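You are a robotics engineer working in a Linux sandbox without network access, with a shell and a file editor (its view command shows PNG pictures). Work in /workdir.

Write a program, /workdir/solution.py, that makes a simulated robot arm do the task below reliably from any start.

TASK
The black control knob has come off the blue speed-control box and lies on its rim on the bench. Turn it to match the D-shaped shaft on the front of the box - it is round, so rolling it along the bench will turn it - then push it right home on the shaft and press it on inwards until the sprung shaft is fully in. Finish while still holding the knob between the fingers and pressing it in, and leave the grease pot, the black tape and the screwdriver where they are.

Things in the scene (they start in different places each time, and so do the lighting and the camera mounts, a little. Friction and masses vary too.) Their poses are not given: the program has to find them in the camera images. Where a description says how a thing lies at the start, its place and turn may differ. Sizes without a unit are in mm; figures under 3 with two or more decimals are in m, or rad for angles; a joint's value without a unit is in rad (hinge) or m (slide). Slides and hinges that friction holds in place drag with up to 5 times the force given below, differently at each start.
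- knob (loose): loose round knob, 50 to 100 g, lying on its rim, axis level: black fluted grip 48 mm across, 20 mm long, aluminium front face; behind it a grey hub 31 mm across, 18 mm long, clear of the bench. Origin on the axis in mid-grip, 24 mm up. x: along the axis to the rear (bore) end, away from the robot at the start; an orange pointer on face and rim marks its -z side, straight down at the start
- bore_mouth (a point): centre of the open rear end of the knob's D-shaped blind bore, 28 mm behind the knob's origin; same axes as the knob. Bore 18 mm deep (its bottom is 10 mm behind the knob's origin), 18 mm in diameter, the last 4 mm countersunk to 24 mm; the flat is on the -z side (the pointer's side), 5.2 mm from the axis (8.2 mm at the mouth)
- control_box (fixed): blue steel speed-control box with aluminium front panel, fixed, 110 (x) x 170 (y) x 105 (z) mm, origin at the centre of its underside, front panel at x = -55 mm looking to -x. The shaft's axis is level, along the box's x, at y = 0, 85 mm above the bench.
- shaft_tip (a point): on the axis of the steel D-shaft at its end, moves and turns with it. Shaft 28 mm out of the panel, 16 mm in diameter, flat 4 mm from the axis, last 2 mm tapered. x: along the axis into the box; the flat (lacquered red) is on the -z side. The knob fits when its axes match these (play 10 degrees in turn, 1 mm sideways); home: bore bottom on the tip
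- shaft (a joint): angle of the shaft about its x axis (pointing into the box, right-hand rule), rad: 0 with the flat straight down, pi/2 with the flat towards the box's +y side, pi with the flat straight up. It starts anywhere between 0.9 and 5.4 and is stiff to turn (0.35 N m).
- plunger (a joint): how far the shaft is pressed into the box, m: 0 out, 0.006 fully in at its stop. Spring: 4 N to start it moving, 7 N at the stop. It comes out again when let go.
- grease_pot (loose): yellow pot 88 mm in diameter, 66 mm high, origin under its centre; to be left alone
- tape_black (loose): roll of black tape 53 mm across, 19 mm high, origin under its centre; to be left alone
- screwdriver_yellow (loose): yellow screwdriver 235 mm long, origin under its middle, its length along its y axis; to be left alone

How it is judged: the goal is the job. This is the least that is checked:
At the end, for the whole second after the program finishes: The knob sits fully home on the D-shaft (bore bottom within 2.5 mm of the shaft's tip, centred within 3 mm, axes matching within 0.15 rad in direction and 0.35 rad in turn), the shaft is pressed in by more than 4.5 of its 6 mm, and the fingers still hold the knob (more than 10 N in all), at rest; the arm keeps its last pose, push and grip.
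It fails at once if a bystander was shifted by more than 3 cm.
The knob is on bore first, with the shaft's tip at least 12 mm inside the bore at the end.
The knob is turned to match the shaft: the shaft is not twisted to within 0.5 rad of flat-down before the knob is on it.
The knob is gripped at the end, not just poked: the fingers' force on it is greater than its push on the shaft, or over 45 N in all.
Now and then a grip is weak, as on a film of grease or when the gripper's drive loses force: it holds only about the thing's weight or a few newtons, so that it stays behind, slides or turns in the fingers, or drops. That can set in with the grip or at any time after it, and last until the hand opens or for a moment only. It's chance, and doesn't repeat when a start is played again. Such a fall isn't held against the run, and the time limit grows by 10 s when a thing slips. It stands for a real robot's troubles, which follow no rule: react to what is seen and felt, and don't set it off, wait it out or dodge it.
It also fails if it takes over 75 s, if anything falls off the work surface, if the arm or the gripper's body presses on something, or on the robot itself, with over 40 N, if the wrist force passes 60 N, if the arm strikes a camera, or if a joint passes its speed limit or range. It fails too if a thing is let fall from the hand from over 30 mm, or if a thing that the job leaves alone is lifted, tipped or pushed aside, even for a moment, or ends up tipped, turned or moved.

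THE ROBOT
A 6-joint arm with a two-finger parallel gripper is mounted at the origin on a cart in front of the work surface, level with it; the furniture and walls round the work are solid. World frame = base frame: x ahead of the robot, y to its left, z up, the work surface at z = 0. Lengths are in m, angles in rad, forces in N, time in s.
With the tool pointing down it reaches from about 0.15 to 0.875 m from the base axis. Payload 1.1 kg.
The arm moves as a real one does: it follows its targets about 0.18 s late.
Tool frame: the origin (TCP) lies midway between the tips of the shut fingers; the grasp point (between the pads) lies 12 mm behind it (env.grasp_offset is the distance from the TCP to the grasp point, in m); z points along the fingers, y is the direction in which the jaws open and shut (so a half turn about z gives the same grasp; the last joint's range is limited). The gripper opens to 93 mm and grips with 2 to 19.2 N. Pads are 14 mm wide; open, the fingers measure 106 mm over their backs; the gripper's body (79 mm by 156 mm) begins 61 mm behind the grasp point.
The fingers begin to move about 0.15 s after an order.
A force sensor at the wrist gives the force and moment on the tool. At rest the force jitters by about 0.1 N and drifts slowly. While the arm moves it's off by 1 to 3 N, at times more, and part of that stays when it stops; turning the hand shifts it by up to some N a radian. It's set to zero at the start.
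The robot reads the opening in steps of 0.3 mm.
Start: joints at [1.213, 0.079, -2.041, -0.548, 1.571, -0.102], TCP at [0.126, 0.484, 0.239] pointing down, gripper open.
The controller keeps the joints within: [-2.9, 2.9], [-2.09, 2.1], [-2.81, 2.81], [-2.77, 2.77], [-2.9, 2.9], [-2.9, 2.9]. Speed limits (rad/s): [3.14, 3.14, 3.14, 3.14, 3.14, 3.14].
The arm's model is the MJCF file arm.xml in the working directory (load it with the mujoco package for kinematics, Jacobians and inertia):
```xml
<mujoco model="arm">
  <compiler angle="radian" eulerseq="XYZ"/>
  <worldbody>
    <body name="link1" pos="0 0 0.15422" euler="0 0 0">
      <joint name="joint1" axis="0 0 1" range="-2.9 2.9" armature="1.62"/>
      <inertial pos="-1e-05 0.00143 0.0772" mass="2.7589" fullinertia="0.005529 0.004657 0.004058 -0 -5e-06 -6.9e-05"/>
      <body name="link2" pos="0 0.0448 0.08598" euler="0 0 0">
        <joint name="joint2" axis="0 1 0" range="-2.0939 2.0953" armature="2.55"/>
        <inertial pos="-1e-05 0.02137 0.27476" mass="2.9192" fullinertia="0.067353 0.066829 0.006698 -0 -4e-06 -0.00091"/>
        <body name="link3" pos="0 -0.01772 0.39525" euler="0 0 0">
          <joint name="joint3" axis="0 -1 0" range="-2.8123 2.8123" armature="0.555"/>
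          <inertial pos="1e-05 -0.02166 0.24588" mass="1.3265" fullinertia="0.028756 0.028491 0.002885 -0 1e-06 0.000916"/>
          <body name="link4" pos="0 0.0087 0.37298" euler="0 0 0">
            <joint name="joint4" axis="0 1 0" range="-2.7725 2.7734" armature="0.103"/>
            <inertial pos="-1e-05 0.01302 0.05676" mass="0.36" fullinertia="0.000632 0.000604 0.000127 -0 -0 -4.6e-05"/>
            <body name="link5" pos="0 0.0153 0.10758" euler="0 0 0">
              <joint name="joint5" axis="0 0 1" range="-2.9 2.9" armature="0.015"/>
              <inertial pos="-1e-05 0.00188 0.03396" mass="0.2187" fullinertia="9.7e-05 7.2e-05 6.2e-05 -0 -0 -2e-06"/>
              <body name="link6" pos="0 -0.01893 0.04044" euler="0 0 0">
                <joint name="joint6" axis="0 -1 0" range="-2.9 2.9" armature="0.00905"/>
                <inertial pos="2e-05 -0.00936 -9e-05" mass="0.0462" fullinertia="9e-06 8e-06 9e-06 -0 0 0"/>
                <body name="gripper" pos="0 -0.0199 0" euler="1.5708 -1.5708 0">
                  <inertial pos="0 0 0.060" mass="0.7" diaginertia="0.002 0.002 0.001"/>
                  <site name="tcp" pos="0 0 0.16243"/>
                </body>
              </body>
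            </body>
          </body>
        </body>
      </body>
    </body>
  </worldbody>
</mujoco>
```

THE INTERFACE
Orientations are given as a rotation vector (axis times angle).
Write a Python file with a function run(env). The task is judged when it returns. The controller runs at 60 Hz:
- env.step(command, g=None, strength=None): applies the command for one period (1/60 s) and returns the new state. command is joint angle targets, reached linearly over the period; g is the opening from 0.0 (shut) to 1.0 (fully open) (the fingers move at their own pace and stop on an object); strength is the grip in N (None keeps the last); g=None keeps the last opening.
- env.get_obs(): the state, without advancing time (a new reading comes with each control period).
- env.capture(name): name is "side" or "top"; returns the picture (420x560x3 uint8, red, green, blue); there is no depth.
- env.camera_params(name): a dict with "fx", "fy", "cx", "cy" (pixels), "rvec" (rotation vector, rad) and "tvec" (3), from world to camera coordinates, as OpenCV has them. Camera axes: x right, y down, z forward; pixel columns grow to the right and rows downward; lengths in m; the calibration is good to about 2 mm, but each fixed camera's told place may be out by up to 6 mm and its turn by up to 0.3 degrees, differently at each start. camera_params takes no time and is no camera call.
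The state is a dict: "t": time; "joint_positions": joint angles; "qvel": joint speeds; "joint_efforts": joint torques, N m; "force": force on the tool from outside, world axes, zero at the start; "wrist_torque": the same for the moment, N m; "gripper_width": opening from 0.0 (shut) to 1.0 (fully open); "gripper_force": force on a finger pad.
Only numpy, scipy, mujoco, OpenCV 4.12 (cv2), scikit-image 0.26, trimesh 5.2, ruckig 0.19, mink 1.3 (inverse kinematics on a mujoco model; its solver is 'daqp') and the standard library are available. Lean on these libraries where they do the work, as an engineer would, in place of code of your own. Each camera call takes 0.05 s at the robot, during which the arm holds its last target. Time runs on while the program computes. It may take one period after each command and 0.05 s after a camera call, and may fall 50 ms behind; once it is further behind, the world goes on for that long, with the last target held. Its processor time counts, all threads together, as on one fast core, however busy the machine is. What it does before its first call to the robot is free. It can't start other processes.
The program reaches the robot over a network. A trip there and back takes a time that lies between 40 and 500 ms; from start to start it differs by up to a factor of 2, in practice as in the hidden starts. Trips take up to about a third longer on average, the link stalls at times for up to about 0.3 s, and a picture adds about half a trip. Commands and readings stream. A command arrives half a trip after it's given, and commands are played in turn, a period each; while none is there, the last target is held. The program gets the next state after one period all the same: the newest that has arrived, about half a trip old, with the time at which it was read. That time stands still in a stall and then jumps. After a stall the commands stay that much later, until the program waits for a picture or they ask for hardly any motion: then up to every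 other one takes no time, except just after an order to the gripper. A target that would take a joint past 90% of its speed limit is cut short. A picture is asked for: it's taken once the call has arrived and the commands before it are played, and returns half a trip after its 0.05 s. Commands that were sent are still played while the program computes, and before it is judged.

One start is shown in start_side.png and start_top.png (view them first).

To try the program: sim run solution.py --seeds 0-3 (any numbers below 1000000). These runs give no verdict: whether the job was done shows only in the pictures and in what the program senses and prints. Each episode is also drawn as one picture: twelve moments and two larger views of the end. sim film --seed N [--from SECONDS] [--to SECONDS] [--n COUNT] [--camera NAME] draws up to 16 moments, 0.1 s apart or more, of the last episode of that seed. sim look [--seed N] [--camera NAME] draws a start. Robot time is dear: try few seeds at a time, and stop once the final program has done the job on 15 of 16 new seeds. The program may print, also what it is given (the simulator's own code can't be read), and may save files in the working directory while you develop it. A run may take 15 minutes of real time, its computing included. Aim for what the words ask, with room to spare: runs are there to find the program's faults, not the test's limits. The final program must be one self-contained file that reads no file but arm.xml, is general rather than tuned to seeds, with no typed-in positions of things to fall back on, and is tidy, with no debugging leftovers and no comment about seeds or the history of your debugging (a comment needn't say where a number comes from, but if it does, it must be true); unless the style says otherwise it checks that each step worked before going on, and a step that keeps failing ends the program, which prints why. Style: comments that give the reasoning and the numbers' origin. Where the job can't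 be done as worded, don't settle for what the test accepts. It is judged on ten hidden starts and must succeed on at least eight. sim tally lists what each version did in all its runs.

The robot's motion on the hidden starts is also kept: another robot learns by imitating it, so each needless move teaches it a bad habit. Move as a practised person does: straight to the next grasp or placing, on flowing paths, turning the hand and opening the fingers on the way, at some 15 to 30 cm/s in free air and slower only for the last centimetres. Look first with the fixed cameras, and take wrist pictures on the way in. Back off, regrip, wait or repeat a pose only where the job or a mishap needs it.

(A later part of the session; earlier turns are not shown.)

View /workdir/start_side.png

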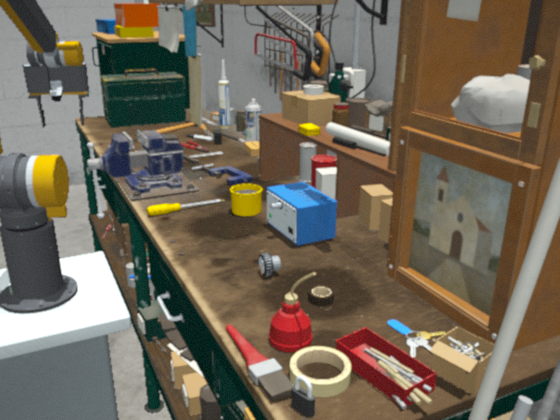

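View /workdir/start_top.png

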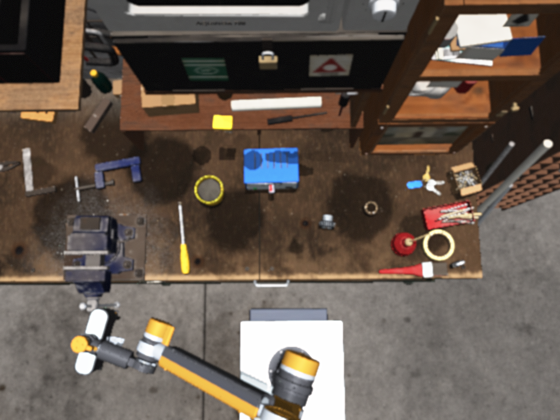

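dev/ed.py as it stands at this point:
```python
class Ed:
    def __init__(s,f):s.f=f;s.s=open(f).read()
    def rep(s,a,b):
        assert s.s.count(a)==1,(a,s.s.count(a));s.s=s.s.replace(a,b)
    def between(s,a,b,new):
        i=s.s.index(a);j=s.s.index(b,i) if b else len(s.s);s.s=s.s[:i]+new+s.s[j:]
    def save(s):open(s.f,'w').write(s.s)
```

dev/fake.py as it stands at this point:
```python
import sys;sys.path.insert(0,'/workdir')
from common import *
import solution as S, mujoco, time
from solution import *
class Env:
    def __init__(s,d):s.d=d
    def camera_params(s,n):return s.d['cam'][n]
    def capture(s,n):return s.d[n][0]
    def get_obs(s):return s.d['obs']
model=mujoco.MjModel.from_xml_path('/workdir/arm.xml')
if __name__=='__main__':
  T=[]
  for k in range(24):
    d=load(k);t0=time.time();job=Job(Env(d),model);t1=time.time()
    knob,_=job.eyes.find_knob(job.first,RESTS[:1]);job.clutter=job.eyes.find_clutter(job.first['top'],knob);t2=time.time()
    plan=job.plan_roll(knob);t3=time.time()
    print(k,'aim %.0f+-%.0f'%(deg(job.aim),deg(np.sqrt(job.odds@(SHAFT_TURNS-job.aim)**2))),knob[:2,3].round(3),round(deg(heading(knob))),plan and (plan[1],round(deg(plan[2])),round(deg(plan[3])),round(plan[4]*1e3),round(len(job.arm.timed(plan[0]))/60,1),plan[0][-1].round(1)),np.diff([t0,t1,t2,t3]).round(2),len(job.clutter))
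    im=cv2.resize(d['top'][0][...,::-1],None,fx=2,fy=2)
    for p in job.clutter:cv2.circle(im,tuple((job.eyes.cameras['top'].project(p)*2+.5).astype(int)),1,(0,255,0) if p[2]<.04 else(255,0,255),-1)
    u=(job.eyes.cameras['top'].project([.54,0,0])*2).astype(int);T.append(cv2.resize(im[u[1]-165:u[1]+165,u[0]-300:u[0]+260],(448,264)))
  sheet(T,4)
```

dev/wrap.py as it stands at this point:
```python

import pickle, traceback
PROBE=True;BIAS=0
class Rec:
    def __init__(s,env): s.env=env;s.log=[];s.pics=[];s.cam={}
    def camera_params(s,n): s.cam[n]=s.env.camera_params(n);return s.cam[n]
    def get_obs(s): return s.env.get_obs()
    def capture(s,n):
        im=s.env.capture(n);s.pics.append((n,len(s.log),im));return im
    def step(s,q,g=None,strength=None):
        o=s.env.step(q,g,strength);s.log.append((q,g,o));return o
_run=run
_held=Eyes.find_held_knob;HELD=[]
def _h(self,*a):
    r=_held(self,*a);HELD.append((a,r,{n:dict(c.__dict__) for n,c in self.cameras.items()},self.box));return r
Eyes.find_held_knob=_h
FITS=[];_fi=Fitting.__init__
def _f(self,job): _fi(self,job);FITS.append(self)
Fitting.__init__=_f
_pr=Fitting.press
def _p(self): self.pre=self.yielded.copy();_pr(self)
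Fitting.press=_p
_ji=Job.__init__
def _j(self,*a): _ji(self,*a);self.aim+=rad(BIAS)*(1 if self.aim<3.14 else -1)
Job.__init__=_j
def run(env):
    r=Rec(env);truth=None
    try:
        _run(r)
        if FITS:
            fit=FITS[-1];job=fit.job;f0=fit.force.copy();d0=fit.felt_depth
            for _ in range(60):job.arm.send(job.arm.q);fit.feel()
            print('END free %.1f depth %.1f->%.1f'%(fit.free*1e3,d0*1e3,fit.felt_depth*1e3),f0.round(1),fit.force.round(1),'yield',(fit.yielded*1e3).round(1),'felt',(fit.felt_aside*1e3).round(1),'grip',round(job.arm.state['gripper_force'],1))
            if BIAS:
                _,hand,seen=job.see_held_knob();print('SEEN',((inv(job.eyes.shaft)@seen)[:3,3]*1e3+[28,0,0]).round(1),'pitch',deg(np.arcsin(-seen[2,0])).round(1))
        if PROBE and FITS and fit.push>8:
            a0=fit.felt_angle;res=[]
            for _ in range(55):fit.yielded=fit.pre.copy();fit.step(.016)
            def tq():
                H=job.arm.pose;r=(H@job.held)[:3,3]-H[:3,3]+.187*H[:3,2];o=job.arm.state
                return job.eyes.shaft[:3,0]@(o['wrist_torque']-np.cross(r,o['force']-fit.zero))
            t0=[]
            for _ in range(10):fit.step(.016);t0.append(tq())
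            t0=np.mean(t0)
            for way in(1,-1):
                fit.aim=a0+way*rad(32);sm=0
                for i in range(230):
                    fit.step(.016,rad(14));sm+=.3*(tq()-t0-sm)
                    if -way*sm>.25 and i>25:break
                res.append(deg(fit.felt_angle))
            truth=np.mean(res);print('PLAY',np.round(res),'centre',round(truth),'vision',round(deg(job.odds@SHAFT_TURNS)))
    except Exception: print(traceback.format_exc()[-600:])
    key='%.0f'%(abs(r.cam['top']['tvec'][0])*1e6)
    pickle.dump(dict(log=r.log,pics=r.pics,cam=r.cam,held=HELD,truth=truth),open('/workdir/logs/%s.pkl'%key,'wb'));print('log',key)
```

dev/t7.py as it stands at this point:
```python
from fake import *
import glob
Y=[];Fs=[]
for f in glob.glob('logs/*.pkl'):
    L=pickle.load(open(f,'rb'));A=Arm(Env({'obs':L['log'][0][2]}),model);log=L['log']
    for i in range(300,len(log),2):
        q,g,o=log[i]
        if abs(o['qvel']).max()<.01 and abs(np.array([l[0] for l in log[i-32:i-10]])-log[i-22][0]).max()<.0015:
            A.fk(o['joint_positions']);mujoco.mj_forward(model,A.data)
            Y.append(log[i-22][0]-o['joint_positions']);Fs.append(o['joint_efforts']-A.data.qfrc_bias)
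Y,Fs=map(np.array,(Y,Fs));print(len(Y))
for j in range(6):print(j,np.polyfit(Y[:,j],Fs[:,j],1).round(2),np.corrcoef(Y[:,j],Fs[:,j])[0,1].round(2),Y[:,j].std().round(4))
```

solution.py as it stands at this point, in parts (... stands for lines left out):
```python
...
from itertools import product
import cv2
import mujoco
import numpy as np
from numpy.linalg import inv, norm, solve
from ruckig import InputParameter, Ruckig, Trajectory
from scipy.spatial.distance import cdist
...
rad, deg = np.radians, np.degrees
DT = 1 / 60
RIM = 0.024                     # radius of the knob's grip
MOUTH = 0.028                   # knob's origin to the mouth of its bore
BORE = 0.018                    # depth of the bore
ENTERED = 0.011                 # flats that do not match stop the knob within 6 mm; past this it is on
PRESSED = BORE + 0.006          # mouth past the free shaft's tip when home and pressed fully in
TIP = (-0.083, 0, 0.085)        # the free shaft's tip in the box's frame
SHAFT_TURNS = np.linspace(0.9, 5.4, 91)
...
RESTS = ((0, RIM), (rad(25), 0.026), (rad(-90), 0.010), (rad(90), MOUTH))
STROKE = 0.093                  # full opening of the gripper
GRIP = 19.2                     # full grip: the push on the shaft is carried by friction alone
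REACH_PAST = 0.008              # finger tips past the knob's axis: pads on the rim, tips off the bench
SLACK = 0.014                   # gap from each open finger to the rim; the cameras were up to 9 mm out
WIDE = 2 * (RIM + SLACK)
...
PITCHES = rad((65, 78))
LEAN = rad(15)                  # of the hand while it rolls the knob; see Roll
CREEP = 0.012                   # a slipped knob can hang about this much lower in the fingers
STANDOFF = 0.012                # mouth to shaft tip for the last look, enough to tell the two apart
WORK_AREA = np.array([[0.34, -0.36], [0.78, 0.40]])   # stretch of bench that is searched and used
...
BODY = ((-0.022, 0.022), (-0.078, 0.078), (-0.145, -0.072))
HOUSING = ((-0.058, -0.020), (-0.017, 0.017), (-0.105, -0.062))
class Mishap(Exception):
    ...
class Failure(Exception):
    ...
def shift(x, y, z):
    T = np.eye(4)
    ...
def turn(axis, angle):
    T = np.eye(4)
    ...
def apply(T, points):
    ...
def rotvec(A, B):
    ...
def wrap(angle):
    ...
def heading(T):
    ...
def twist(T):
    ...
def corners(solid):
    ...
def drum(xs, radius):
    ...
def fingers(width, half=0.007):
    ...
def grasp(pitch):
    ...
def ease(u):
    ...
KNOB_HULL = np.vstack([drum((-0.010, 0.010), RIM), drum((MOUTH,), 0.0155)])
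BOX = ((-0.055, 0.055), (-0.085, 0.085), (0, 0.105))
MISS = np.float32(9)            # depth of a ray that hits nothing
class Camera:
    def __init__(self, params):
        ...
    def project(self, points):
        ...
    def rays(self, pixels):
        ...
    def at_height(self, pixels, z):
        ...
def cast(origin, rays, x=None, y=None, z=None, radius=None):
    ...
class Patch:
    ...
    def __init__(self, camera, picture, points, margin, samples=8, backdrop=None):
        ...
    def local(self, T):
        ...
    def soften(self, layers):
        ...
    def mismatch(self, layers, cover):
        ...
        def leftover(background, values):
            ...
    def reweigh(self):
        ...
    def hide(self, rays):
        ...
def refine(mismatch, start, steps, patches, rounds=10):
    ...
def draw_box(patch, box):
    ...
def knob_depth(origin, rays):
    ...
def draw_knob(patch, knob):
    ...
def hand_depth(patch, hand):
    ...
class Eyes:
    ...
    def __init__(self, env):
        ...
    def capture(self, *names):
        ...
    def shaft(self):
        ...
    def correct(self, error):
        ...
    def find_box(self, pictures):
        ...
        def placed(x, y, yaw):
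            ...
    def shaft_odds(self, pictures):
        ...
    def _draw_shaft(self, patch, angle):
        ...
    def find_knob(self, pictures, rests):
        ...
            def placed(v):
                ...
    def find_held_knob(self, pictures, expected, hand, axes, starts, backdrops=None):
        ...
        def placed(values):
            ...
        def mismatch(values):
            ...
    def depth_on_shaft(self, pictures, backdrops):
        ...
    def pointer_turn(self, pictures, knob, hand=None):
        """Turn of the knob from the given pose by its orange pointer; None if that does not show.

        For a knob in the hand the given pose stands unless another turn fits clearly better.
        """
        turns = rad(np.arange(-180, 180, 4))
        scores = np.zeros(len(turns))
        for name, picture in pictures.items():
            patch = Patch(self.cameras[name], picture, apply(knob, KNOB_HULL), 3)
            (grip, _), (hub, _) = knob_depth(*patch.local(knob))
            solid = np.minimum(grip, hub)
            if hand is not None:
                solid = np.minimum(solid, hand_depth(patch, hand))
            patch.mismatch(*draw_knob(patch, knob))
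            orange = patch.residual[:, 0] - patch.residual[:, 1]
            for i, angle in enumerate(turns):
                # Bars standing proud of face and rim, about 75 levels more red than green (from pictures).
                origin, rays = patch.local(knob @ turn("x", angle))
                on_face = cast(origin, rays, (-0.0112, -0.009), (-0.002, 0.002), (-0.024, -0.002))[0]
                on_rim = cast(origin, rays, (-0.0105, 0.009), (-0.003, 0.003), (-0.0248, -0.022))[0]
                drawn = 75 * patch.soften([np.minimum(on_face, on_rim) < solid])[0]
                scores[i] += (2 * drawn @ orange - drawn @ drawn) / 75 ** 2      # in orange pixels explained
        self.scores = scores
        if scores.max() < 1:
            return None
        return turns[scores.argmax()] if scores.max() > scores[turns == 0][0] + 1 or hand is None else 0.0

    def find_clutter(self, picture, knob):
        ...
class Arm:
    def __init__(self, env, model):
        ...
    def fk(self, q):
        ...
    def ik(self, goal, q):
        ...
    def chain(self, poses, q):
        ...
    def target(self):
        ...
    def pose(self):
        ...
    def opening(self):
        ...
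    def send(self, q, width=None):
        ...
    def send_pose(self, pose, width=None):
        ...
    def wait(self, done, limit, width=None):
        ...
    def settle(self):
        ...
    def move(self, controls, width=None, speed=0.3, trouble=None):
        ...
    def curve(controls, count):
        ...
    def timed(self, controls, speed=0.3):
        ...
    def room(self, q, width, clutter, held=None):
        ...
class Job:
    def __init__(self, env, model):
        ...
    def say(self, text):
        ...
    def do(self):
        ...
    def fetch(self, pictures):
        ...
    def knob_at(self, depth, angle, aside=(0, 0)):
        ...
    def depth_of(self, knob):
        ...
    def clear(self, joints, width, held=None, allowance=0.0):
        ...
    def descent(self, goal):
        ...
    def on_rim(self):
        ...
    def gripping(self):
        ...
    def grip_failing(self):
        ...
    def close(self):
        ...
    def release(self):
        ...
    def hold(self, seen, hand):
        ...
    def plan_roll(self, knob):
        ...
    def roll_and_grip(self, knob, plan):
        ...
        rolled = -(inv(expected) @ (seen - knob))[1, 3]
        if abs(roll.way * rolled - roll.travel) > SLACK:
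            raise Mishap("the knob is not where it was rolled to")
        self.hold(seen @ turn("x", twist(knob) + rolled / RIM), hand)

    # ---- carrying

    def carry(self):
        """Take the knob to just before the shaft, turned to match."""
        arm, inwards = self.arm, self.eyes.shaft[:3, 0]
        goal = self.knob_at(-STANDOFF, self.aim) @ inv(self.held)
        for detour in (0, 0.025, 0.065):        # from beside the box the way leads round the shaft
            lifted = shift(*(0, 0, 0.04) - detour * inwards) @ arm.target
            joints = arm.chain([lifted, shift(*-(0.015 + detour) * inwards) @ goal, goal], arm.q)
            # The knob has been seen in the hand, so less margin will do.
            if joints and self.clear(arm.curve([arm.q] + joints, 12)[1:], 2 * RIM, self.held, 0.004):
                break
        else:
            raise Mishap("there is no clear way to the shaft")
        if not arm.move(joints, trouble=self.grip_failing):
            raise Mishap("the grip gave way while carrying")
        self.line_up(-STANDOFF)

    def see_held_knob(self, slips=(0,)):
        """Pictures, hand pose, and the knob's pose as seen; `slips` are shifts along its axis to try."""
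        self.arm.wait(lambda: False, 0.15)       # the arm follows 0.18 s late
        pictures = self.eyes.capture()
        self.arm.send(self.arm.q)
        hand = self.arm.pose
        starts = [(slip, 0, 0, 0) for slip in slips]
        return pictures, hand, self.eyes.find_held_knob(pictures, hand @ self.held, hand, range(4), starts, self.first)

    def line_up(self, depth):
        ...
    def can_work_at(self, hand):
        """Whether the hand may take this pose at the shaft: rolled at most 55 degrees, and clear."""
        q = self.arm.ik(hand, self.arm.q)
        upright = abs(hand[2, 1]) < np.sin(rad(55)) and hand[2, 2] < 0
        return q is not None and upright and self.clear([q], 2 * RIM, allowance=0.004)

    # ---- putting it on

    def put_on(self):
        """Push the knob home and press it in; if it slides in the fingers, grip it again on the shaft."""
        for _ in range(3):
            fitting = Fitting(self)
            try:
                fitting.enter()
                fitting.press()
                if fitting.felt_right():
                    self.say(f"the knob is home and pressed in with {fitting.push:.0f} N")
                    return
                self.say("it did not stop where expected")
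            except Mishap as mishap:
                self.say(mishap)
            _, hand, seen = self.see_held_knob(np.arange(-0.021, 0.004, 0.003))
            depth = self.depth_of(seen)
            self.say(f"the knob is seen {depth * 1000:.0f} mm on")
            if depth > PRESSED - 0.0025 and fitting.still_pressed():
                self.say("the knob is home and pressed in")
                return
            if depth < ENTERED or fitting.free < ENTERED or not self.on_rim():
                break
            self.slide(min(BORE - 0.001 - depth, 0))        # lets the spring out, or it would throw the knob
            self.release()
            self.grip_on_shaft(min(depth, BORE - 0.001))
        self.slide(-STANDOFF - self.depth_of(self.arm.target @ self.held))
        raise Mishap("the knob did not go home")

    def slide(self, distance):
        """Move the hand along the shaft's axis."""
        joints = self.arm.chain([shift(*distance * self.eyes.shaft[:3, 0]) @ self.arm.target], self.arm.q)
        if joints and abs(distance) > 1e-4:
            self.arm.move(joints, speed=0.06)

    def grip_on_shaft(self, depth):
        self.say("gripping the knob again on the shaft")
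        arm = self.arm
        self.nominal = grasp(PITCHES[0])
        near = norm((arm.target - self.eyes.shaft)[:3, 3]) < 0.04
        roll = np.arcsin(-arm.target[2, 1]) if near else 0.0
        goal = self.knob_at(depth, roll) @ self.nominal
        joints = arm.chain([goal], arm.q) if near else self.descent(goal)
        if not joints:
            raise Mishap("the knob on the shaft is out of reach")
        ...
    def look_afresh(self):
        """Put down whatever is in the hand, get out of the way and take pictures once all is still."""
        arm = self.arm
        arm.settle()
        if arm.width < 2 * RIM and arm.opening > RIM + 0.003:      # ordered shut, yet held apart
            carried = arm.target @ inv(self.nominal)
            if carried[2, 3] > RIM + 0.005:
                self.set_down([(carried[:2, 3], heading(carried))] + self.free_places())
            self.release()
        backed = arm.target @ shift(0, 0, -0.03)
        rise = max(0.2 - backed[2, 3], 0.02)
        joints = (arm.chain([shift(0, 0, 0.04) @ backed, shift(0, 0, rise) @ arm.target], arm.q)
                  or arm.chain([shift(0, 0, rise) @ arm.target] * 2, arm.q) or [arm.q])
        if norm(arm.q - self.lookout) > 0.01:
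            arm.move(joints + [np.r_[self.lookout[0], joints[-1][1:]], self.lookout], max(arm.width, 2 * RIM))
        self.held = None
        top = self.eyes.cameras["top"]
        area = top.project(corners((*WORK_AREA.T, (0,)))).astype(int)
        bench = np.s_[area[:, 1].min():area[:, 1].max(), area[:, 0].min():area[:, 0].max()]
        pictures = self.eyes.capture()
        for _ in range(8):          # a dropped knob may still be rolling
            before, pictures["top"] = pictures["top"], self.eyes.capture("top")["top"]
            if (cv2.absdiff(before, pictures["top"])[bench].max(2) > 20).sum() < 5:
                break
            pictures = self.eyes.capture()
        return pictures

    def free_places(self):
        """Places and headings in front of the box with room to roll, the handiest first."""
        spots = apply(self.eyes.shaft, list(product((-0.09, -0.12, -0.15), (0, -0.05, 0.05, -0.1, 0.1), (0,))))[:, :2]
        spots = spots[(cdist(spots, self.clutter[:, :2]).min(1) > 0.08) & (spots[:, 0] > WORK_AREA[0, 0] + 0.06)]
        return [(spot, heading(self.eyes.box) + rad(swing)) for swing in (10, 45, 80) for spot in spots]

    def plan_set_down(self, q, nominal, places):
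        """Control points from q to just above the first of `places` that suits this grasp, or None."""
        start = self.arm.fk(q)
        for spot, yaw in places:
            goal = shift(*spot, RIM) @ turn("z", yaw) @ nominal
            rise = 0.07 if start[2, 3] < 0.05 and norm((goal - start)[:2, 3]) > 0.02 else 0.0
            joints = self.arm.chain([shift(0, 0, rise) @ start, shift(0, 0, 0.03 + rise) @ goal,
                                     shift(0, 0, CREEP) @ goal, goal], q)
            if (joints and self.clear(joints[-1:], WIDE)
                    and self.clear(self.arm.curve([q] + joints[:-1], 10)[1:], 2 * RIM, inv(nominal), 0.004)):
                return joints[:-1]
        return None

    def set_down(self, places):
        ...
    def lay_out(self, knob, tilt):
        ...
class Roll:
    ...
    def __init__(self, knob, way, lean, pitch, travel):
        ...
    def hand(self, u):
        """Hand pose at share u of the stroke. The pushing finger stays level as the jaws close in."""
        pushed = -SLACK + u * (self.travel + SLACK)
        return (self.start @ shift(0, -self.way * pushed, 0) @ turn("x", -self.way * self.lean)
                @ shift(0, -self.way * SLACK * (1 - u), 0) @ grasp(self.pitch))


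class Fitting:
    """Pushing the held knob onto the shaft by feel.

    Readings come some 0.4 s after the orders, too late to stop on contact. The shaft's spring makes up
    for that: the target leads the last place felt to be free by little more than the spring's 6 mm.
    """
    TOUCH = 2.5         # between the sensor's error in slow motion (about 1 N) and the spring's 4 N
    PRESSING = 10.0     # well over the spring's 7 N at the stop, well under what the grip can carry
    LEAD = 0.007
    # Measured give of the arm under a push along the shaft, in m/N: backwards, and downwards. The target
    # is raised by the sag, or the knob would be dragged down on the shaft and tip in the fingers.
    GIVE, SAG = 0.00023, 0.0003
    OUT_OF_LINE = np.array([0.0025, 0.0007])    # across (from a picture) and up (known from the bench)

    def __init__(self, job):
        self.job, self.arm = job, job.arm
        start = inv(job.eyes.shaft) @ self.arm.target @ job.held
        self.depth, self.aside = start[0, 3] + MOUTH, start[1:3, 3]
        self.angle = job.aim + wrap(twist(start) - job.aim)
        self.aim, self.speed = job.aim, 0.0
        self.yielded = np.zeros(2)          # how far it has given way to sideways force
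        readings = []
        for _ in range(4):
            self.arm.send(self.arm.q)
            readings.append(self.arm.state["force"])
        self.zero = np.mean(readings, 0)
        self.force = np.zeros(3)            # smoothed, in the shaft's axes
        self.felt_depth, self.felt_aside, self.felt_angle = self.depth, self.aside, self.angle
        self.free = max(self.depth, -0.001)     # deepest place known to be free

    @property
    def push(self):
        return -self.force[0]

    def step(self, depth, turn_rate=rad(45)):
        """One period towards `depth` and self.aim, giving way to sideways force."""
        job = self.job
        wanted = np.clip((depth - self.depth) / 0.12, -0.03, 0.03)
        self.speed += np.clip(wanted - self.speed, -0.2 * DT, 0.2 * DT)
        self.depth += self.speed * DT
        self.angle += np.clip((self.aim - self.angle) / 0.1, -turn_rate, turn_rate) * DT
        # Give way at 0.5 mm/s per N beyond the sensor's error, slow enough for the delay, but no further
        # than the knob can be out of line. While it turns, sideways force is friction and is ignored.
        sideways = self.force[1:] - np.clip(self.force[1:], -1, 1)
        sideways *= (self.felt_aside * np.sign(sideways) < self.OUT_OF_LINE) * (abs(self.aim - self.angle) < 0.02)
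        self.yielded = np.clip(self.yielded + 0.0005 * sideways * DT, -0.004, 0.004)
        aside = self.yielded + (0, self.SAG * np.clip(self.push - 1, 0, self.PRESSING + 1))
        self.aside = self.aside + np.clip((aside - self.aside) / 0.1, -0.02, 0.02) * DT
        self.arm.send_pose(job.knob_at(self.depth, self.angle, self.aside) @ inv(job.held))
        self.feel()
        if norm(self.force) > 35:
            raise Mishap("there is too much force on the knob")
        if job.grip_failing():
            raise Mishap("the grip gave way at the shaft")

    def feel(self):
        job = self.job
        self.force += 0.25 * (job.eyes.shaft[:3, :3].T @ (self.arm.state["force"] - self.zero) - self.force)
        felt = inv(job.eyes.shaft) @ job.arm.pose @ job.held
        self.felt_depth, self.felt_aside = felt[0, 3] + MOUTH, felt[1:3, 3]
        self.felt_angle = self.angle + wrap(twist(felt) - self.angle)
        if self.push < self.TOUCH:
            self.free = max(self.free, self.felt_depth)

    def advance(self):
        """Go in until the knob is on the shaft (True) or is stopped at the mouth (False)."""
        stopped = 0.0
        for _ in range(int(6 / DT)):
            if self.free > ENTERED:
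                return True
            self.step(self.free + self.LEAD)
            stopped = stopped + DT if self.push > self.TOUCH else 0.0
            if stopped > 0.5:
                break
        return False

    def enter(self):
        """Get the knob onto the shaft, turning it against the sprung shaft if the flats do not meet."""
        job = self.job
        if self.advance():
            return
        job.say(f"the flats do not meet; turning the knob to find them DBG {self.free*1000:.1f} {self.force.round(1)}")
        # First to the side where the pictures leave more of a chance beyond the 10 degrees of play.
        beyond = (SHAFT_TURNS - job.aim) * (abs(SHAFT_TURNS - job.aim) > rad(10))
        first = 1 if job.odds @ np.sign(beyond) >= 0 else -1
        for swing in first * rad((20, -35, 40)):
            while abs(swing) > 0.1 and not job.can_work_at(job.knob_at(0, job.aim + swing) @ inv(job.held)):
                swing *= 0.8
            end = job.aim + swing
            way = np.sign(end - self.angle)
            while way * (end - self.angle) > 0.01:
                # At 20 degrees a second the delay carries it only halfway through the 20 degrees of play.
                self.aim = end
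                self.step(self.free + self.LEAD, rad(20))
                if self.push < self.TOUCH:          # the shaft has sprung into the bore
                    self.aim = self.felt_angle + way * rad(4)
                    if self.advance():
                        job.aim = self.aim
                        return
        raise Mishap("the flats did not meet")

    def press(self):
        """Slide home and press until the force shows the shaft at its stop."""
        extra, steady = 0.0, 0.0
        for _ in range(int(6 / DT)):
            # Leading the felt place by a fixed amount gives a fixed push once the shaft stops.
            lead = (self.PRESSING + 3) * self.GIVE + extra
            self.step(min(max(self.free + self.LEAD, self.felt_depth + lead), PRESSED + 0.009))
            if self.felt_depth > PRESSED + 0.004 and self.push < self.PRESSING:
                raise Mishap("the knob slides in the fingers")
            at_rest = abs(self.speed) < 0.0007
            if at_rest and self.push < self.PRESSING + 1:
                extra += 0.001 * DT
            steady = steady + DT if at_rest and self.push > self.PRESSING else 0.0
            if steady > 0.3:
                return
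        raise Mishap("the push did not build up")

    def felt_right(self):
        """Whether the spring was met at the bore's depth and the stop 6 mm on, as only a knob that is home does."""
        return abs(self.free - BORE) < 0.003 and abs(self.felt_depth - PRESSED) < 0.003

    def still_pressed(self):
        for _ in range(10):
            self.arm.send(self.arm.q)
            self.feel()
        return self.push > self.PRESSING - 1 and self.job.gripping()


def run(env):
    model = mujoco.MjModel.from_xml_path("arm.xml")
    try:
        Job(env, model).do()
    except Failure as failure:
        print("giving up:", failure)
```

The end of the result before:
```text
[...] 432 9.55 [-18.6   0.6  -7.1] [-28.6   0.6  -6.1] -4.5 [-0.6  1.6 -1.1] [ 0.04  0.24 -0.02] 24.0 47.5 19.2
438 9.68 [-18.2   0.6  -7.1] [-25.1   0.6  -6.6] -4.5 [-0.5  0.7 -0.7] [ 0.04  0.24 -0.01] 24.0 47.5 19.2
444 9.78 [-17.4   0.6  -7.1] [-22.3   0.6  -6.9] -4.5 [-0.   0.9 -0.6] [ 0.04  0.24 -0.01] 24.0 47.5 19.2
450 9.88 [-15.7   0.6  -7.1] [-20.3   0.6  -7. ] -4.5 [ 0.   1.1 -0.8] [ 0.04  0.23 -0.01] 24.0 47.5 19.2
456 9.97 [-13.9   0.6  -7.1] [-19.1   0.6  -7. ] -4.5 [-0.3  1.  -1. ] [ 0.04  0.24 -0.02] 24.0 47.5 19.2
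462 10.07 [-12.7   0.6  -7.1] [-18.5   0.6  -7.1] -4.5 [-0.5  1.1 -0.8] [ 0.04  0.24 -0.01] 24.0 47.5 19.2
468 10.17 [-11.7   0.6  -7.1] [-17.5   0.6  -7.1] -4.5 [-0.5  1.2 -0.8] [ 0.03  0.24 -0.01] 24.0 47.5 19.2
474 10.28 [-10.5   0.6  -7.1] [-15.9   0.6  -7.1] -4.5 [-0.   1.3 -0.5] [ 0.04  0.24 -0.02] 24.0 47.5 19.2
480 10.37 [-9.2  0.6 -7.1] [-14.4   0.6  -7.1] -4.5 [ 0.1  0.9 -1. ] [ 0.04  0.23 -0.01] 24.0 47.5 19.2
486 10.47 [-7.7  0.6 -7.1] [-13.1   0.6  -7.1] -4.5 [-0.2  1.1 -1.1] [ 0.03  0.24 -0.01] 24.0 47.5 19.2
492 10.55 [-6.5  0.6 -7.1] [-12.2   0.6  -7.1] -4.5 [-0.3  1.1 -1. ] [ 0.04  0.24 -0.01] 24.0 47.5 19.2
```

```bash
cd /workdir; python - <<'E'
import sys;sys.path.insert(0,'dev')
from ed import Ed
e=Ed('solution.py')
e.between("    def carry(self):","    def see_held_knob",'''    def way_to_shaft(self):
        arm, inwards = self.arm, self.eyes.shaft[:3, 0]
        goal = self.knob_at(-STANDOFF, self.aim) @ inv(self.held)
        rise = np.clip((goal - arm.target)[2, 3], 0, 0.04)
        for detour in (0, 0.025, 0.065):        # from beside the box the way leads round the shaft
            lifted = shift(*(0, 0, rise) - detour * inwards) @ arm.target
            joints = arm.chain([lifted, shift(*-(0.015 + detour) * inwards) @ goal, goal], arm.q)
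            # The knob has been seen in the hand, so less margin will do.
            if (joints and self.can_work_at(goal)
                    and self.clear(arm.curve([arm.q] + joints, 12)[1:], 2 * RIM, self.held, 0.004)):
                return joints
        raise Mishap("there is no clear way to the shaft")

    def carry(self):
        """Take the knob to just before the shaft, turned to match; stop if the grip falters."""
        for _ in range(3):
            if self.arm.move(self.way_to_shaft(), trouble=self.grip_failing):
                self.line_up(-STANDOFF)
                return
            self.arm.settle()
            if not self.on_rim():
                raise Mishap("the knob has left the fingers")
            if not self.gripping():
                self.grip_on_bench()
        raise Mishap("the grip keeps giving way")

    def grip_on_bench(self):
        """Put a weakly held knob down and take it again; it keeps its turn."""
        self.say("the grip is weak; putting the knob down to grip it afresh")
        held = self.held
        self.set_down(self.places_below())
        self.release()
        self.close()
        knob = self.arm.pose @ held
        self.held = inv(self.arm.pose) @ shift(*knob[:2, 3], RIM) @ turn("z", heading(knob)) @ turn("x", twist(knob))

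''')
e.rep("""            carried = arm.target @ inv(self.nominal)
            if carried[2, 3] > RIM + 0.005:
                self.set_down([(carried[:2, 3], heading(carried))] + self.free_places())
""","""            if (arm.target @ inv(self.nominal))[2, 3] > RIM + 0.003:
                self.set_down(self.places_below())
""")
e.between("        return [(spot, heading(self.eyes.box)","    def plan_set_down",'''        # At the first heading the face is turned 40 degrees towards the side camera, which shows the pointer.
        x, y, _ = self.eyes.shaft[:3, 3] - self.eyes.cameras["side"].pos
        return [(spot, np.arctan2(y, x) - rad(off)) for off in (50, 20, -15) for spot in spots]

    def places_below(self):
        """Straight down from the held knob, or failing that a free place."""
        knob = self.arm.target @ inv(self.nominal)
        return [(knob[:2, 3], heading(knob))] + self.free_places()

''')
e.between("    def put_on(self):","    def slide(self",'''    def put_on(self):
        """Push the knob home and press it in. If that goes wrong, look at it and mend what is seen."""
        looked_again = False
        for _ in range(4):
            fitting = Fitting(self)
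            try:
                fitting.enter(looked_again)
                fitting.press()
                if fitting.felt_right():
                    self.say(f"the knob is home and pressed in with {fitting.push:.0f} N")
                    return
            except Mishap as mishap:
                self.say(mishap)

            if fitting.free > ENTERED:
                depth = self.depth_of(self.see_held_knob(np.arange(-0.021, 0.004, 0.003))[2])
                self.say(f"the knob is seen {depth * 1000:.0f} of {PRESSED * 1000:.0f} mm in")
                if depth > PRESSED - 0.0025 and fitting.stays_pressed(0.2):
                    self.say(f"the knob is home and pressed in with {fitting.push:.0f} N")
                    return
                if depth > ENTERED and self.on_rim():
                    self.slide(min(BORE - 0.001 - depth, 0))    # lets the spring out, or it would throw the knob
                    self.release()
                    self.grip_on_shaft(min(depth, BORE - 0.001))
                    continue
            self.slide(-STANDOFF - self.depth_of(self.arm.target @ self.held))
            self.arm.settle()
            if looked_again or fitting.free > ENTERED or not self.on_rim():
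                break
            if self.gripping():
                looked_again = True
                self.line_up(-STANDOFF)
            else:
                self.grip_on_bench()
                self.carry()
        raise Mishap("the knob did not go home")

''')
e.between("class Fitting:","def run(env):",'''class Fitting:
    """Pushing the held knob onto the shaft by feel.

    Readings come some 0.4 s after the orders, too late to stop on contact. The shaft's spring makes up
    for that: the target leads the last place felt to be free by little more than the spring's 6 mm.
    """
    LEAD = 0.007
    TOUCH = 2.5         # between the sensor's error in slow motion (about 1 N) and the spring's 4 N
    PRESSING = 10.0     # least final push: well over the spring's 7 N, well under what the grip carries
    # Under a push along the shaft the arm was measured to give by about a quarter mm per N, backwards and
    # downwards alike. The target is raised to match, or the knob would be dragged down and tip in the fingers.
    GIVE = 0.00026
    OUT_OF_LINE = np.array([0.0025, 0.001])     # at most: across (from a picture) and up (from the bench)

    def __init__(self, job):
        self.job, self.arm = job, job.arm
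        start = inv(job.eyes.shaft) @ self.arm.target @ job.held
        self.depth, self.aside = start[0, 3] + MOUTH, start[1:3, 3]
        self.angle = job.aim + wrap(twist(start) - job.aim)
        self.aim, self.speed = job.aim, 0.0
        self.yielded = np.zeros(2)          # how far it has given way to sideways force
        readings = []
        for _ in range(4):
            self.arm.send(self.arm.q)
            readings.append(self.arm.state["force"])
        self.zero = np.mean(readings, 0)
        self.force = np.zeros(3)            # smoothed, in the shaft's axes
        self.felt_depth, self.felt_aside, self.felt_angle = self.depth, self.aside, self.angle
        self.free = max(self.depth, -0.001)     # deepest place known to be free

    @property
    def push(self):
        return -self.force[0]

    def feel(self):
        job = self.job
        self.force += 0.25 * (job.eyes.shaft[:3, :3].T @ (self.arm.state["force"] - self.zero) - self.force)
        felt = inv(job.eyes.shaft) @ self.arm.pose @ job.held
        self.felt_depth, self.felt_aside = felt[0, 3] + MOUTH, felt[1:3, 3]
        self.felt_angle = self.angle + wrap(twist(felt) - self.angle)
        if self.push < self.TOUCH:
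            self.free = max(self.free, self.felt_depth)

    def step(self, depth, load, yields=(0, 0), turn_rate=rad(45)):
        """One period towards `depth` and self.aim under a push of `load`; `yields` picks (across, up)."""
        wanted = np.clip((depth - self.depth) / 0.12, -0.03, 0.03)
        self.speed += np.clip(wanted - self.speed, -0.2 * DT, 0.2 * DT)
        self.depth += self.speed * DT
        self.angle += np.clip((self.aim - self.angle) / 0.1, -turn_rate, turn_rate) * DT
        # Give way at 0.5 mm/s per N beyond the sensor's error, slow enough for the delay, but no further
        # than the knob can be out of line.
        sideways = self.force[1:] - np.clip(self.force[1:], -1, 1)
        sideways *= (self.felt_aside * np.sign(sideways) < self.OUT_OF_LINE) * np.array(yields)
        self.yielded = np.clip(self.yielded + 0.0005 * sideways * DT, -0.003, 0.003)
        aside = self.yielded + (0, self.GIVE * max(load - 1, 0))
        self.aside = self.aside + np.clip((aside - self.aside) / 0.1, -0.02, 0.02) * DT
        self.arm.send_pose(self.job.knob_at(self.depth, self.angle, self.aside) @ inv(self.job.held))
        self.feel()
        if norm(self.force) > 35:
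            raise Mishap("there is too much force on the knob")
        if self.job.grip_failing():
            raise Mishap("the grip gave way at the shaft")

    def advance(self):
        """Go in until the knob is on the shaft (True) or is stopped at the mouth (False)."""
        stopped = 0.0
        for _ in range(int(6 / DT)):
            if self.free > ENTERED:
                return True
            self.step(self.free + self.LEAD, min(self.push, 7), yields=(1, 1))
            stopped = stopped + DT if self.push > self.TOUCH else 0.0
            if stopped > 0.6:
                break
        return False

    def enter(self, lined_up_twice):
        """Get the knob onto the shaft, turning it against the sprung shaft if the flats do not meet."""
        job = self.job
        if self.advance():
            return
        # A wrong turn still lets the tip into the countersink; a stop before that is a wrong place.
        if self.free < 0.0015 and not lined_up_twice:
            raise Mishap("the shaft has missed the bore")
        job.say(f"the flats do not meet; turning the knob to find them DBG {self.free*1000:.1f} {self.force.round(1)}")
        # First to the side where the pictures leave more of a chance beyond the 10 degrees of play.
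        beyond = (SHAFT_TURNS - job.aim) * (abs(SHAFT_TURNS - job.aim) > rad(10))
        first = 1 if job.odds @ np.sign(beyond) >= 0 else -1
        for swing in first * rad((22, -35, 40)):
            while abs(swing) > 0.1 and not job.can_work_at(job.knob_at(0, job.aim + swing) @ inv(job.held)):
                swing *= 0.8
            end = job.aim + swing
            way = np.sign(end - self.angle)
            while way * (end - self.angle) > 0.01:
                # At 20 degrees a second the delay carries it only halfway through the 20 degrees of play.
                # Sideways force is now friction, so it is not given way to.
                self.aim = end
                self.step(self.free + self.LEAD, min(self.push, 7), turn_rate=rad(20))
                if self.push < self.TOUCH:          # the shaft has sprung into the bore
                    self.aim = self.felt_angle + way * rad(8)
                    if self.advance():
                        job.aim = self.aim
                        return
        raise Mishap("the flats did not meet")

    def press(self):
        """Slide home and press until the force shows the shaft at its stop, and stays."""
        planned, load, resting = self.PRESSING + 4, 0.0, 0.0
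        for _ in range(int(7 / DT)):
            # Leading the felt place by a fixed amount gives a fixed push once the shaft stops. The load
            # allowed for only grows, so that it cannot swing against the delayed reading.
            load = min(max(load, self.push), planned)
            depth = max(self.free + self.LEAD, self.felt_depth + planned * self.GIVE)
            self.step(min(depth, PRESSED + 0.009), load, yields=(self.push < 8, 0))
            if self.felt_depth > PRESSED + 0.004 and self.push < self.PRESSING:
                raise Mishap("the knob slides in the fingers")
            resting = resting + DT if abs(self.speed) < 0.0007 else 0.0
            if resting > 0.2:
                if self.stays_pressed(0.6):         # long enough for the readings to catch up
                    return
                planned, resting = planned + 3, 0.0
        raise Mishap("the push did not build up")

    def stays_pressed(self, seconds):
        for _ in range(int(seconds / DT)):
            self.arm.send(self.arm.q)
            self.feel()
            if self.push < self.PRESSING or not self.job.gripping():
                return False
        return True

    def felt_right(self):
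        """Whether the spring was met at the bore's depth and the stop 6 mm on, as only a knob that is home does."""
        return abs(self.free - BORE) < 0.003 and abs(self.felt_depth - PRESSED) < 0.003


''')
e.rep("        if scores.max() < 1:\n","        if scores.max() < (0.7 if hand is None else 2):\n")
e.save()
e=Ed('dev/wrap.py');e.rep("PROBE=True","PROBE=False");e.rep("if BIAS:","if 1:");e.rep("env.capture(n);s.pics","env.capture(n);s.pics") ;e.save()
E
cat > dev/t9.py <<'E'
from fake import *
import glob
X,Y=np.meshgrid(np.arange(.36,.74,.002),np.arange(-.3,.3,.002),indexing='ij')
def rect(c,im):
    u=Camera(c).project(np.dstack([X,Y,0*X])).astype(np.float32);f=im.astype(np.float32);g=np.log(f.sum(2)+30)
    ok=cv2.erode(((f[...,0]>f[...,2]+3)&(f.max(2)<140)).astype(np.uint8),np.ones((9,9)))
    g=np.clip(cv2.GaussianBlur(g,(0,0),.8)-cv2.GaussianBlur(g,(0,0),3),-.05,.05)*ok
    return cv2.remap(g,u[...,0],u[...,1],cv2.INTER_CUBIC)
def reg(a,b):
    r=cv2.matchTemplate(b,a[12:-12,12:-12],cv2.TM_CCORR);j,i=np.unravel_index(r.argmax(),r.shape);q=lambda a,b,c:(a-c)/(2*(a+c-2*b))
    return np.array([j-12+q(*r[j-1:j+2,i]),i-12+q(*r[j,i-1:i+2])])*.002
R=[rect(load(k)['cam']['top'],load(k)['top'][0]) for k in range(24)];E=np.array([reg(R[0],r) for r in R]);E-=E.mean(0)
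ref=np.mean([cv2.warpAffine(r,np.array([[1,0,-e[1]/.002],[0,1,-e[0]/.002]]),r.shape[::-1]) for r,e in zip(R,E)],0).astype(np.float32)
out=[]
for f in sorted(glob.glob('logs/*.pkl')):
    L=pickle.load(open(f,'rb'))
    H=[h for h in L['held'] if len(h[0])==6 and len(h[0][0])==2]
    if not H:continue
    (pics,exp,hand,axes,starts,back),r,cams,box=H[0]
    e=reg(ref,rect(L['cam']['top'],L['pics'][0][2]));ey=Eyes.__new__(Eyes);ey.cameras={}
    for n in cams:ey.cameras[n]=Camera.__new__(Camera);ey.cameras[n].__dict__=cams[n]
    l=box[:3,1];corr=(Camera(L['cam']['top']).pos-ey.cameras['top'].pos)@l;true=e@l[:2]-corr
    v=[0]+[(ey.find_held_knob(p,exp,hand,ax,[(0,)*len(ax)],b)-exp)[:3,3]@l for p,ax,b in((pics,range(4),back),(pics,range(4),None),({'top':pics['top']},(0,1),back),({'top':pics['top']},(0,1),None))]
    out.append((np.array(v)-true)*1e3);print(f,round(true*1e3,1),out[-1].round(1))
print(np.mean(out,0).round(2),np.std(out,0).round(2))
E
export OMP_NUM_THREADS=1 OPENBLAS_NUM_THREADS=1; cat solution.py dev/wrap.py > dev/x2.py; sim run dev/x2.py --seeds 5 | grep -v drawn;  sim run dev/x2.py --seeds 16-22 | grep -v drawn; python dev/t9.py
```

```text
seed 5: ran (15.26 s, 0.4 s of it while the program computed)
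  peaks (forces smoothed over 0.04 s; joint_speed as a share of its limit): {'wrist_N': 19.96, 'joint_speed': 0.27}
  printed:
      0.0 s  the shaft's flat is at 67 degrees
      0.0 s  rolling the knob 22 mm to the right
      8.1 s  DBG [ 0.1  0.3 -0.1] pitch -2.4 hand roll -2
      8.1 s  DBG pointer None 1.0 1.0 0
     12.1 s  the knob is home and pressed in with 16 N
    END free 18.3 depth 24.4->24.4 [-16.5  -1.1   7.2] [-16.4  -1.2   7.2] yield [0. 0.] felt [ 0.  -0.5] grip 19.2
    SEEN [24.4  3.1 -1.6] pitch -2.4
    log 42756
1 run
seed 16: ran (15.77 s, 0.33 s of it while the program computed)
  peaks (forces smoothed over 0.04 s; joint_speed as a share of its limit): {'wrist_N': 19.27, 'joint_speed': 0.42}
  printed:
      0.0 s  the shaft's flat is at 69 degrees
      0.0 s  rolling the knob 22 mm to the right
      7.9 s  DBG [ 0.2 -1.3 -1.3] pitch -3.4 hand roll -12
      7.9 s  DBG pointer None 1.4 1.4 0
     12.4 s  the knob is home and pressed in with 16 N
    END free 17.3 depth 23.8->23.8 [-16.4   1.1   6.4] [-16.4   1.1   6.4] yield [0. 0.] felt [-0.1 -0.5] grip 19.2
    SEEN [24.3  2.5 -1.6] pitch -1.1
    log 36738
seed 17: ran (17.01 s, 0.44 s of it while the program computed)
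  peaks (forces smoothed over 0.04 s; joint_speed as a share of its limit): {'wrist_N': 22.04, 'joint_speed': 0.3}
  printed:
      0.0 s  the shaft's flat is at 244 degrees
      0.0 s  rolling the knob 42 mm to the left
      8.0 s  DBG [-2.4 -1.  -0.4] pitch -4.6 hand roll 8
      8.0 s  DBG pointer 0.0 2.0 1.4 4
     13.4 s  the knob is seen 24 of 24 mm in
     13.6 s  the knob is home and pressed in with 19 N
    END free 20.5 depth 27.1->27.1 [-18.8  -1.    8.3] [-18.8  -1.1   8.2] yield [0. 0.] felt [ 0.  -0.4] grip 19.2
    SEEN [23.6 -0.3 -0.7] pitch -0.7
    log 50560
seed 18: ran (15.71 s, 0.38 s of it while the program computed)
  peaks (forces smoothed over 0.04 s; joint_speed as a share of its limit): {'wrist_N': 20.4, 'joint_speed': 0.32}
  printed:
      0.0 s  the shaft's flat is at 174 degrees
      0.0 s  rolling the knob 67 mm to the right
      8.3 s  DBG [-0.6 -1.3  0.2] pitch -2.5 hand roll 18
      8.3 s  DBG pointer 0.0 2.2 2.2 0
     12.5 s  the knob is home and pressed in with 15 N
    END free 18.4 depth 24.5->24.5 [-15.4  -3.4   5.7] [-15.4  -3.3   5.8] yield [-0.1  0. ] felt [ 0.1 -0.3] grip 19.2
    SEEN [23.4 -1.   1.8] pitch 0.9
    log 55549
seed 19: ran (15.17 s, 0.36 s of it while the program computed)
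  peaks (forces smoothed over 0.04 s; joint_speed as a share of its limit): {'wrist_N': 20.93, 'joint_speed': 0.38}
  printed:
      0.0 s  the shaft's flat is at 125 degrees
      0.0 s  rolling the knob 46 mm to the right
      7.7 s  DBG [-1.6  1.2 -0.4] pitch -2.1 hand roll 20
      7.7 s  DBG pointer None 0.0 -0.0 -72
     11.8 s  the knob is home and pressed in with 16 N
    END free 17.4 depth 23.6->23.6 [-15.6  -2.8   6.2] [-15.6  -2.8   6.2] yield [0. 0.] felt [ 0.2 -0.3] grip 19.1
    SEEN [23.6  1.   0.8] pitch 0.4
    log 46881
seed 20: ran (17.15 s, 0.25 s of it while the program computed)
  peaks (forces smoothed over 0.04 s; joint_speed as a share of its limit): {'wrist_N': 17.75, 'joint_speed': 0.34}
  printed:
      0.0 s  the shaft's flat is at 235 degrees
      0.0 s  rolling the knob 46 mm to the left
      9.0 s  DBG [ 0.1 -2.4 -1.7] pitch -3.1 hand roll -14
      9.0 s  DBG pointer 0.0 3.1 3.1 0
     13.6 s  the knob is home and pressed in with 16 N
    END free 17.9 depth 24.5->24.5 [-15.6   1.    5.4] [-15.7   1.1   5.4] yield [0. 0.] felt [-0.3 -0.4] grip 19.3
    SEEN [24.4 -0.3 -1.4] pitch 1.1
    log 22528
seed 21: ran (19.22 s, 0.47 s of it while the program computed)
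  peaks (forces smoothed over 0.04 s; joint_speed as a share of its limit): {'wrist_N': 16.67, 'joint_speed': 0.39}
  printed:
      0.0 s  the shaft's flat is at 304 degrees
      0.0 s  rolling the knob 17 mm to the left
      8.3 s  DBG [-1.2 -1.6 -0.5] pitch -1.3 hand roll 21
      8.3 s  DBG pointer 0.0 2.0 1.9 -4
     10.1 s  the flats do not meet; turning the knob to find them DBG 2.9 [-5.9 -1.7  1. ]
     15.5 s  the knob is seen 22 of 24 mm in
     15.8 s  the knob is home and pressed in with 14 N
    END free 11.0 depth 23.7->23.7 [-14.3  -3.2   4.9] [-14.3  -3.2   5. ] yield [-3.   0.1] felt [-1.5  0.1] grip 19.2
    SEEN [21.8 -2.  -1.3] pitch -4.3
    log 15468
seed 22: ran (14.72 s, 0.35 s of it while the program computed)
  peaks (forces smoothed over 0.04 s; joint_speed as a share of its limit): {'wrist_N': 18.07, 'joint_speed': 0.39}
  printed:
      0.0 s  the shaft's flat is at 72 degrees
      0.0 s  rolling the knob 24 mm to the right
      7.1 s  DBG [-1.  -0.7  0.1] pitch -1.6 hand roll -2
      7.1 s  DBG pointer 0.0 4.2 3.5 -8
     11.6 s  the knob is home and pressed in with 15 N
    END free 17.5 depth 23.9->23.9 [-14.9   0.2   5. ] [-14.9   0.2   5. ] yield [0. 0.] felt [-0.  -0.7] grip 19.2
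    SEEN [24.8  0.8 -0.8] pitch -1.4
    log 30471
7 run
logs/13310.pkl -1.3 [1.3 1.6 1.1 2.5 2.1]
logs/15468.pkl -1.4 [ 1.4 -0.2  1.   1.8  1.8]
logs/17203.pkl -1.8 [ 1.8 -0.4 -1.4  0.3 -0.1]
logs/20625.pkl -0.6 [ 0.6  0.7 -0.5  2.   2.3]
logs/22528.pkl -3.3 [3.3 0.9 0.7 1.1 0.8]
logs/29446.pkl -2.5 [2.5 1.1 1.1 1.3 1.3]
logs/30471.pkl -1.7 [ 1.7  1.  -0.1  3.6  3.8]
logs/31614.pkl -1.6 [ 1.6  0.  -0.4  0.3 -0.2]
logs/36738.pkl -2.6 [2.6 1.3 0.2 1.9 1. ]
logs/39982.pkl -2.2 [2.2 1.  0.9 1.2 1.2]
logs/41606.pkl -0.6 [0.6 1.4 1.7 1.5 1.7]
logs/42756.pkl -0.3 [0.3 0.6 0.3 1.5 0.6]
logs/43388.pkl -2.7 [ 2.7 -1.6 -1.1 -1.  -0.9]
logs/46275.pkl -0.2 [0.2 1.1 0.9 3.  3.1]
logs/46881.pkl 0.2 [-0.2  1.   0.3  0.4  0.9]
logs/47880.pkl -1.3 [ 1.3  0.2 -0.7  1.  -0.2]
logs/50560.pkl -2.2 [2.2 1.3 1.8 2.4 2.2]
logs/53814.pkl -3.1 [3.1 2.  1.4 3.  2.6]
logs/55549.pkl -1.8 [1.8 0.5 0.1 0.4 0.4]
[1.63 0.71 0.37 1.49 1.29] [0.97 0.82 0.89 1.11 1.2 ]
```

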